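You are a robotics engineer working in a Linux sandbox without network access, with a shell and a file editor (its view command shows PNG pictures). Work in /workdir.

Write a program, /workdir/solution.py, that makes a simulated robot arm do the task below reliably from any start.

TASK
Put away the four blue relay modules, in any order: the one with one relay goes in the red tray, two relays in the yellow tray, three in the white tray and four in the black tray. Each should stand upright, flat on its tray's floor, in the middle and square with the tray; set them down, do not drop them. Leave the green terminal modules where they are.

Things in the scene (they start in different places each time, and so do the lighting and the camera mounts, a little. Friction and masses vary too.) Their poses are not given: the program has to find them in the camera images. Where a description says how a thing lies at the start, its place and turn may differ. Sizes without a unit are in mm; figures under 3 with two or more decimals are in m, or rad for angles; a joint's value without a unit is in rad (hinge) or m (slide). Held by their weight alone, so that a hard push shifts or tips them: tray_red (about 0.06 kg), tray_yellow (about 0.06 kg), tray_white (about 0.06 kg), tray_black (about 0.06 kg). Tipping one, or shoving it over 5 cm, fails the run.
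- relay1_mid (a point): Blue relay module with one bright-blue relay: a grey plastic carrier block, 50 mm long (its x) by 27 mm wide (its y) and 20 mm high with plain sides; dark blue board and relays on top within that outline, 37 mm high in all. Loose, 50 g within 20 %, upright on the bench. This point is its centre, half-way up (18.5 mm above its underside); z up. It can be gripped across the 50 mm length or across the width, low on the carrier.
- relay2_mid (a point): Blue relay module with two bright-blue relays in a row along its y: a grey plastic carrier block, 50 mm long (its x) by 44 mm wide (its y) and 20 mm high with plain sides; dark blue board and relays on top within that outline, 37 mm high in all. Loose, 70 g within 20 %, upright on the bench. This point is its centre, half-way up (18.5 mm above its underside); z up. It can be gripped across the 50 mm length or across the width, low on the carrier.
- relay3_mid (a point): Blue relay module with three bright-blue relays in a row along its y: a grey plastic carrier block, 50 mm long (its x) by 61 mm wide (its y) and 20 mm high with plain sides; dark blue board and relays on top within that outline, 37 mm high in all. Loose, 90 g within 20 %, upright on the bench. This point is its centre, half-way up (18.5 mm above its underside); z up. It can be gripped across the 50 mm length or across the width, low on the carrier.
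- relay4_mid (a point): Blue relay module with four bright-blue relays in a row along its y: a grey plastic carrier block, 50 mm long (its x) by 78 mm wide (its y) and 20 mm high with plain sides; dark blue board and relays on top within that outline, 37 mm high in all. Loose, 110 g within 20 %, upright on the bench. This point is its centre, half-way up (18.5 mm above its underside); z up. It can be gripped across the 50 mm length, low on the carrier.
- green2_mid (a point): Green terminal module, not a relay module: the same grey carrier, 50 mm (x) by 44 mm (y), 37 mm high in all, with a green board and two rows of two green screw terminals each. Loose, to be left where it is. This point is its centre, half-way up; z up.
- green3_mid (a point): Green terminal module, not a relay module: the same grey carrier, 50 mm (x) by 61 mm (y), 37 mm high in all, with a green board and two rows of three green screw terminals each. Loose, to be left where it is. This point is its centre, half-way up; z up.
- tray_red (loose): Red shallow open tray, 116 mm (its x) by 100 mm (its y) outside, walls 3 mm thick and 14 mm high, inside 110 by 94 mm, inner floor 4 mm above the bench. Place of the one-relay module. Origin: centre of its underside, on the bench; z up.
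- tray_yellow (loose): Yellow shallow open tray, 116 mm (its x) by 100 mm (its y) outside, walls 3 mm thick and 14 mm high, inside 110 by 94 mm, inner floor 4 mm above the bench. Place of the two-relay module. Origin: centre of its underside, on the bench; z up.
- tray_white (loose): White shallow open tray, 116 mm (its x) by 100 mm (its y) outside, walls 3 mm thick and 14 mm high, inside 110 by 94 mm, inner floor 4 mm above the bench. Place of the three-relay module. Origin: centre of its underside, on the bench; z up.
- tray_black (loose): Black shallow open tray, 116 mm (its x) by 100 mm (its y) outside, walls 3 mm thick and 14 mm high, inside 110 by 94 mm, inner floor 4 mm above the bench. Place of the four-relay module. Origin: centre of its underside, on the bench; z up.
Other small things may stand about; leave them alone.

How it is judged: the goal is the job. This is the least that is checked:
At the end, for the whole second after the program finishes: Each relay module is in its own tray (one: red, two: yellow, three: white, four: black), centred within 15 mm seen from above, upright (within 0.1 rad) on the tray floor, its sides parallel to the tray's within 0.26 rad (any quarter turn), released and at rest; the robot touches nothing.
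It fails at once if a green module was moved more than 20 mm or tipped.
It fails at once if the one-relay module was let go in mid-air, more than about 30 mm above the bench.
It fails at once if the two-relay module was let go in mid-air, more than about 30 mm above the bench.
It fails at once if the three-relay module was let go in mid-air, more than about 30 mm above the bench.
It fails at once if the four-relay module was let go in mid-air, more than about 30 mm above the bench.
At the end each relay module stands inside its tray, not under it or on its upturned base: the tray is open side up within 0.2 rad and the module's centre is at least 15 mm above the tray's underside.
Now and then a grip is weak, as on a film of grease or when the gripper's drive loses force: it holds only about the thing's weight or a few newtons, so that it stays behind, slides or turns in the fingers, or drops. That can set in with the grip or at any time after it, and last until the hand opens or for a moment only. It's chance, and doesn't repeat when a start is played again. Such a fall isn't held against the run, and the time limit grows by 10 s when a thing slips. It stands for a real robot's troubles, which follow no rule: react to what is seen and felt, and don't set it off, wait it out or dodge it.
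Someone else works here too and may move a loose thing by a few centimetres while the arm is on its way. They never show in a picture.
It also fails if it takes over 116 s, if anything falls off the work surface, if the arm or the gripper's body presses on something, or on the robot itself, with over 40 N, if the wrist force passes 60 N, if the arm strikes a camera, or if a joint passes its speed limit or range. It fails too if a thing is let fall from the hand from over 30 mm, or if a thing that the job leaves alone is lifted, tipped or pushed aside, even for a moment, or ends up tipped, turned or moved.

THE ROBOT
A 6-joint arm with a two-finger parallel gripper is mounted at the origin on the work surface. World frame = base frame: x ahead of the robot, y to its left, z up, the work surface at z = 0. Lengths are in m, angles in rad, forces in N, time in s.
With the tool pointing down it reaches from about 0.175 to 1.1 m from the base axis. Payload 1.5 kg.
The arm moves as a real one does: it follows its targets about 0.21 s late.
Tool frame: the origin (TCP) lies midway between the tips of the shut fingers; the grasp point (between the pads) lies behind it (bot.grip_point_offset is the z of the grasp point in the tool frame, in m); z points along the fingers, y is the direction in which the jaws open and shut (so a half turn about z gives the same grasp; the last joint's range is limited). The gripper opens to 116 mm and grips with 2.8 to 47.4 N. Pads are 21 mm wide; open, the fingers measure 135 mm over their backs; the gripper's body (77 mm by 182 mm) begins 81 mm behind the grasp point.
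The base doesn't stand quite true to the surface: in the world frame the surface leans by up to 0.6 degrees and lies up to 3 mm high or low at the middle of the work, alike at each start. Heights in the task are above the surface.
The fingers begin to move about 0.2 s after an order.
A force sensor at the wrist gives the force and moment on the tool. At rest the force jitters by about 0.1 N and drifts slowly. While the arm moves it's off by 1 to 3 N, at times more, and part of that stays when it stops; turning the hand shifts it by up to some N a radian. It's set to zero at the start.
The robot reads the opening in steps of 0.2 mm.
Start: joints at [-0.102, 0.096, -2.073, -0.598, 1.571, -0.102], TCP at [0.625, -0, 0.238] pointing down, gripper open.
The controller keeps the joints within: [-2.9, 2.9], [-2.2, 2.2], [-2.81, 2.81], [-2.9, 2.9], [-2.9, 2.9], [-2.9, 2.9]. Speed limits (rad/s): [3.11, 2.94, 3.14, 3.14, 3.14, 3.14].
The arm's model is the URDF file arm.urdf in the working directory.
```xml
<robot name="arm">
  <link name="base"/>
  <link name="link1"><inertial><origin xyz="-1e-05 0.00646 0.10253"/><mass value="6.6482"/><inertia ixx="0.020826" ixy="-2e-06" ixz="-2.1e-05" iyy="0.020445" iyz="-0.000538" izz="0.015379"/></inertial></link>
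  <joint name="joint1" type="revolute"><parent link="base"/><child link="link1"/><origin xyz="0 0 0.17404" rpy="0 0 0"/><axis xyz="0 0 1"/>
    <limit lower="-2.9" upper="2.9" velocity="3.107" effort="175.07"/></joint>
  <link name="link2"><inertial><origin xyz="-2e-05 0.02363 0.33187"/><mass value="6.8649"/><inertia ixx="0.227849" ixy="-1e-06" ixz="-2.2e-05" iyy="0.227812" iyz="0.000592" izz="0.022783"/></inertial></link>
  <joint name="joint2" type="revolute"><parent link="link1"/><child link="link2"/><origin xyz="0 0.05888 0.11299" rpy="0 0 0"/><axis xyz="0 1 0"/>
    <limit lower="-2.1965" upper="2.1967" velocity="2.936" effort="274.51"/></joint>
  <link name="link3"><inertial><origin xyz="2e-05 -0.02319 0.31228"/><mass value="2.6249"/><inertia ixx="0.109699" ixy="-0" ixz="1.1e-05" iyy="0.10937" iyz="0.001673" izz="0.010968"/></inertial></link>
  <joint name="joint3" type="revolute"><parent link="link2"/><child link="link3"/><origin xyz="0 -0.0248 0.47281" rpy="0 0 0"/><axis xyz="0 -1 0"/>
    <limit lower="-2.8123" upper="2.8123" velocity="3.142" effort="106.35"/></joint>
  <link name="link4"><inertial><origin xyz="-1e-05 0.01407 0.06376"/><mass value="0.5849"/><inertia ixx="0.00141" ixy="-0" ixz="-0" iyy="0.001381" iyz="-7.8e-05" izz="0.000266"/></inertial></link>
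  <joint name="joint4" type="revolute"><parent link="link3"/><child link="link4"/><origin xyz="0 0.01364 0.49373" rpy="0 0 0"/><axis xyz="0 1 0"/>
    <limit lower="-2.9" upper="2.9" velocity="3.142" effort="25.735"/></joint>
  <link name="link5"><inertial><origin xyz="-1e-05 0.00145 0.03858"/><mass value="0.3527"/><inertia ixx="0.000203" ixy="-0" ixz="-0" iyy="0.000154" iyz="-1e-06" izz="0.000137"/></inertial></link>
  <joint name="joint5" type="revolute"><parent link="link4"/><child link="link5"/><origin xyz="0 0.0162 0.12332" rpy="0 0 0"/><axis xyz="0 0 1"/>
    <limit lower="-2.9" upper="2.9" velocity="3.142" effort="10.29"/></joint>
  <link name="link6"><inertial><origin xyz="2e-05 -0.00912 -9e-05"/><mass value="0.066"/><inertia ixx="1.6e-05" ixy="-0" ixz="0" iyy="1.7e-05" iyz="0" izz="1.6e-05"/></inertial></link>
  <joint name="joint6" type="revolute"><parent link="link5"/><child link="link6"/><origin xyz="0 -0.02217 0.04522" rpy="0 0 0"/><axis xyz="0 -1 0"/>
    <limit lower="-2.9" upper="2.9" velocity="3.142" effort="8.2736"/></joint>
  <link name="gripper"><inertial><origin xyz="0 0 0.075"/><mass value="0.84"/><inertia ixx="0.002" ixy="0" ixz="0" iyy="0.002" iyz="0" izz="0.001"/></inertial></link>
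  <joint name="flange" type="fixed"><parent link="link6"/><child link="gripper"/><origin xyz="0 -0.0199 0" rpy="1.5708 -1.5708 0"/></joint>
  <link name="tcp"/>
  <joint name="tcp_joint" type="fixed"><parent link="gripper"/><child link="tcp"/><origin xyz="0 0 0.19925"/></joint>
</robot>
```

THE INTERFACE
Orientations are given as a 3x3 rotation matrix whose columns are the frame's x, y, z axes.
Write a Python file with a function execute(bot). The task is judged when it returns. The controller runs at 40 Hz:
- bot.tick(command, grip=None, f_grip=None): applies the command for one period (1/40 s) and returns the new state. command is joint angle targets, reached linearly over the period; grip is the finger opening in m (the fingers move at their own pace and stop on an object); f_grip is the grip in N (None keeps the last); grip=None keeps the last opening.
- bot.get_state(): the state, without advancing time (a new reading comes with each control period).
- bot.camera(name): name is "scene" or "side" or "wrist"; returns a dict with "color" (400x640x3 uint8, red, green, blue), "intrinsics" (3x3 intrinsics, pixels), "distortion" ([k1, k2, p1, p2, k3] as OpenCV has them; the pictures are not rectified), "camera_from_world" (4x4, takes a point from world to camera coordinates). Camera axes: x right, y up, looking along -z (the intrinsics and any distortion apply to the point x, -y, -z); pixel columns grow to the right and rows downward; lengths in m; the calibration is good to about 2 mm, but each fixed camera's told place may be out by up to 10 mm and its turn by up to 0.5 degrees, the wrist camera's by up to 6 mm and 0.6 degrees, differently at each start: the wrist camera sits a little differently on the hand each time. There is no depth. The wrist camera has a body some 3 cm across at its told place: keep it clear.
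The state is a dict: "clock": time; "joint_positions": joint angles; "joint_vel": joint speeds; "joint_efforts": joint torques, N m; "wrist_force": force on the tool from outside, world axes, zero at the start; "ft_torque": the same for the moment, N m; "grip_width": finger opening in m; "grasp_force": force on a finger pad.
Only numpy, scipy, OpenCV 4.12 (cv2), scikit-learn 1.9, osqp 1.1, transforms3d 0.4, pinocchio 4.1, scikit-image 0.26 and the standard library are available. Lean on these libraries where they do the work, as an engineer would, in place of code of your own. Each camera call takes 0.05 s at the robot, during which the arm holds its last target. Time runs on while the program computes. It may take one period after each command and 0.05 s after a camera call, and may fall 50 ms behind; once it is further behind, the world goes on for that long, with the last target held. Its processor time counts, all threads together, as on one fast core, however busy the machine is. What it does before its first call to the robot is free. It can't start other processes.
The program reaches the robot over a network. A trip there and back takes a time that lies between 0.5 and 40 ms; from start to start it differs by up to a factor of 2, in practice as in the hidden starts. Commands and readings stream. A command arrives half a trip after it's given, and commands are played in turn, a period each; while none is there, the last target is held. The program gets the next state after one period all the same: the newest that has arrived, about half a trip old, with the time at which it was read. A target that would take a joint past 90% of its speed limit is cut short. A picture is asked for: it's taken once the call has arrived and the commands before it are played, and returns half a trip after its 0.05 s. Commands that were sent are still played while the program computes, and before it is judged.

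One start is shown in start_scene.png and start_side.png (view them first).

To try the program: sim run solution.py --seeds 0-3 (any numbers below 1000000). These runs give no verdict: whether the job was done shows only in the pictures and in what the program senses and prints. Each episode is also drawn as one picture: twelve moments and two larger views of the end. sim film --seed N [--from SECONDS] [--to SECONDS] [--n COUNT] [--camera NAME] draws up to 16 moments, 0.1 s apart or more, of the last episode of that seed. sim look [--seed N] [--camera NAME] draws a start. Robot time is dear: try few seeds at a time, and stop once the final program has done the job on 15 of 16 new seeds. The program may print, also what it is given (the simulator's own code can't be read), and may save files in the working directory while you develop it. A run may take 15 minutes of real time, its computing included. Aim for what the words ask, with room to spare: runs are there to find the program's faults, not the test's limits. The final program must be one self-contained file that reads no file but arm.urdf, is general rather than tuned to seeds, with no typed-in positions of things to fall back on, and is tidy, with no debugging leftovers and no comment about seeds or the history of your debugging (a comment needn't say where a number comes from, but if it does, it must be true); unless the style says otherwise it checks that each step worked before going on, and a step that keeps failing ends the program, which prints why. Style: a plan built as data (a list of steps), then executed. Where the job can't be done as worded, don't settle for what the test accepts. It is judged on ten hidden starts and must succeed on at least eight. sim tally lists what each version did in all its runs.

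View /workdir/start_scene.png

View /workdir/start_side.png

```bash
cd /workdir; ls -la; sim --help; cat arm.urdf | head -60; nproc; python -V
```

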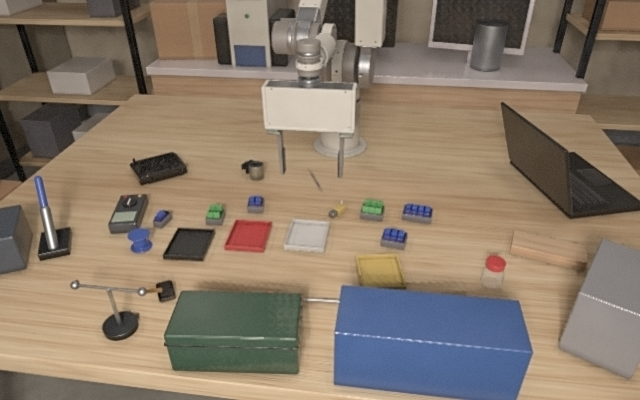

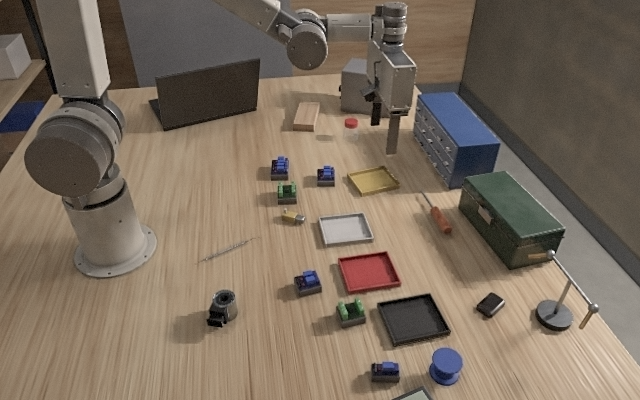

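```text
total 720
drwxr-xr-x  3 agent agent   4096 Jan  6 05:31 .
drwxr-xr-x 23 root  root    4096 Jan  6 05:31 ..
-rw-r--r--  1 agent agent   3054 Jan  1  1970 arm.urdf
drwxr-xr-x  2 agent agent   4096 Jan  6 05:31 pics
-rw-r--r--  1 agent agent 340708 Jan  1  1970 start_scene.png
-rw-r--r--  1 agent agent 375601 Jan  1  1970 start_side.png
usage: sim [-h] {run,look,film,tally} ...

positional arguments:
  {run,look,film,tally}

options:
  -h, --help            show this help message and exit
<robot name="arm">
  <link name="base"/>
  <link name="link1"><inertial><origin xyz="-1e-05 0.00646 0.10253"/><mass value="6.6482"/><inertia ixx="0.020826" ixy="-2e-06" ixz="-2.1e-05" iyy="0.020445" iyz="-0.000538" izz="0.015379"/></inertial></link>
  <joint name="joint1" type="revolute"><parent link="base"/><child link="link1"/><origin xyz="0 0 0.17404" rpy="0 0 0"/><axis xyz="0 0 1"/>
    <limit lower="-2.9" upper="2.9" velocity="3.107" effort="175.07"/></joint>
  <link name="link2"><inertial><origin xyz="-2e-05 0.02363 0.33187"/><mass value="6.8649"/><inertia ixx="0.227849" ixy="-1e-06" ixz="-2.2e-05" iyy="0.227812" iyz="0.000592" izz="0.022783"/></inertial></link>
  <joint name="joint2" type="revolute"><parent link="link1"/><child link="link2"/><origin xyz="0 0.05888 0.11299" rpy="0 0 0"/><axis xyz="0 1 0"/>
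    <limit lower="-2.1965" upper="2.1967" velocity="2.936" effort="274.51"/></joint>
  <link name="link3"><inertial><origin xyz="2e-05 -0.02319 0.31228"/><mass value="2.6249"/><inertia ixx="0.109699" ixy="-0" ixz="1.1e-05" iyy="0.10937" iyz="0.001673" izz="0.010968"/></inertial></link>
  <joint name="joint3" type="revolute"><parent link="link2"/><child link="link3"/><origin xyz="0 -0.0248 0.47281" rpy="0 0 0"/><axis xyz="0 -1 0"/>
    <limit lower="-2.8123" upper="2.8123" velocity="3.142" effort="106.35"/></joint>
  <link name="link4"><inertial><origin xyz="-1e-05 0.01407 0.06376"/><mass value="0.5849"/><inertia ixx="0.00141" ixy="-0" ixz="-0" iyy="0.001381" iyz="-7.8e-05" izz="0.000266"/></inertial></link>
  <joint name="joint4" type="revolute"><parent link="link3"/><child link="link4"/><origin xyz="0 0.01364 0.49373" rpy="0 0 0"/><axis xyz="0 1 0"/>
    <limit lower="-2.9" upper="2.9" velocity="3.142" effort="25.735"/></joint>
  <link name="link5"><inertial><origin xyz="-1e-05 0.00145 0.03858"/><mass value="0.3527"/><inertia ixx="0.000203" ixy="-0" ixz="-0" iyy="0.000154" iyz="-1e-06" izz="0.000137"/></inertial></link>
  <joint name="joint5" type="revolute"><parent link="link4"/><child link="link5"/><origin xyz="0 0.0162 0.12332" rpy="0 0 0"/><axis xyz="0 0 1"/>
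    <limit lower="-2.9" upper="2.9" velocity="3.142" effort="10.29"/></joint>
  <link name="link6"><inertial><origin xyz="2e-05 -0.00912 -9e-05"/><mass value="0.066"/><inertia ixx="1.6e-05" ixy="-0" ixz="0" iyy="1.7e-05" iyz="0" izz="1.6e-05"/></inertial></link>
  <joint name="joint6" type="revolute"><parent link="link5"/><child link="link6"/><origin xyz="0 -0.02217 0.04522" rpy="0 0 0"/><axis xyz="0 -1 0"/>
    <limit lower="-2.9" upper="2.9" velocity="3.142" effort="8.2736"/></joint>
  <link name="gripper"><inertial><origin xyz="0 0 0.075"/><mass value="0.84"/><inertia ixx="0.002" ixy="0" ixz="0" iyy="0.002" iyz="0" izz="0.001"/></inertial></link>
  <joint name="flange" type="fixed"><parent link="link6"/><child link="gripper"/><origin xyz="0 -0.0199 0" rpy="1.5708 -1.5708 0"/></joint>
  <link name="tcp"/>
  <joint name="tcp_joint" type="fixed"><parent link="gripper"/><child link="tcp"/><origin xyz="0 0 0.19925"/></joint>
</robot>4
Python 3.13.15
```

```bash
cd /workdir; sim run --help; sim look --help; sim film --help; ls pics; for s in 1 2 3 4 5 6; do sim look --seed $s; done; sim look --seed 1 --camera wrist; ls pics
```

```text
usage: sim run [-h] [--seeds SEEDS] [--film] program

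positional arguments:
  program

options:
  -h, --help     show this help message and exit
  --seeds SEEDS
  --film
usage: sim look [-h] [--seed SEED] [--camera CAMERA]

options:
  -h, --help       show this help message and exit
  --seed SEED
  --camera CAMERA
usage: sim film [-h] [--seed SEED] [--from START] [--to STOP] [--n N]
                [--camera CAMERA]

options:
  -h, --help       show this help message and exit
  --seed SEED
  --from START
  --to STOP
  --n N
  --camera CAMERA
picture: /workdir/pics/look_1.png
picture: /workdir/pics/look_2.png
picture: /workdir/pics/look_3.png
picture: /workdir/pics/look_4.png
picture: /workdir/pics/look_5.png
picture: /workdir/pics/look_6.png
picture: /workdir/pics/look_7.png
look_1.png
look_2.png
look_3.png
look_4.png
look_5.png
look_6.png
look_7.png
```

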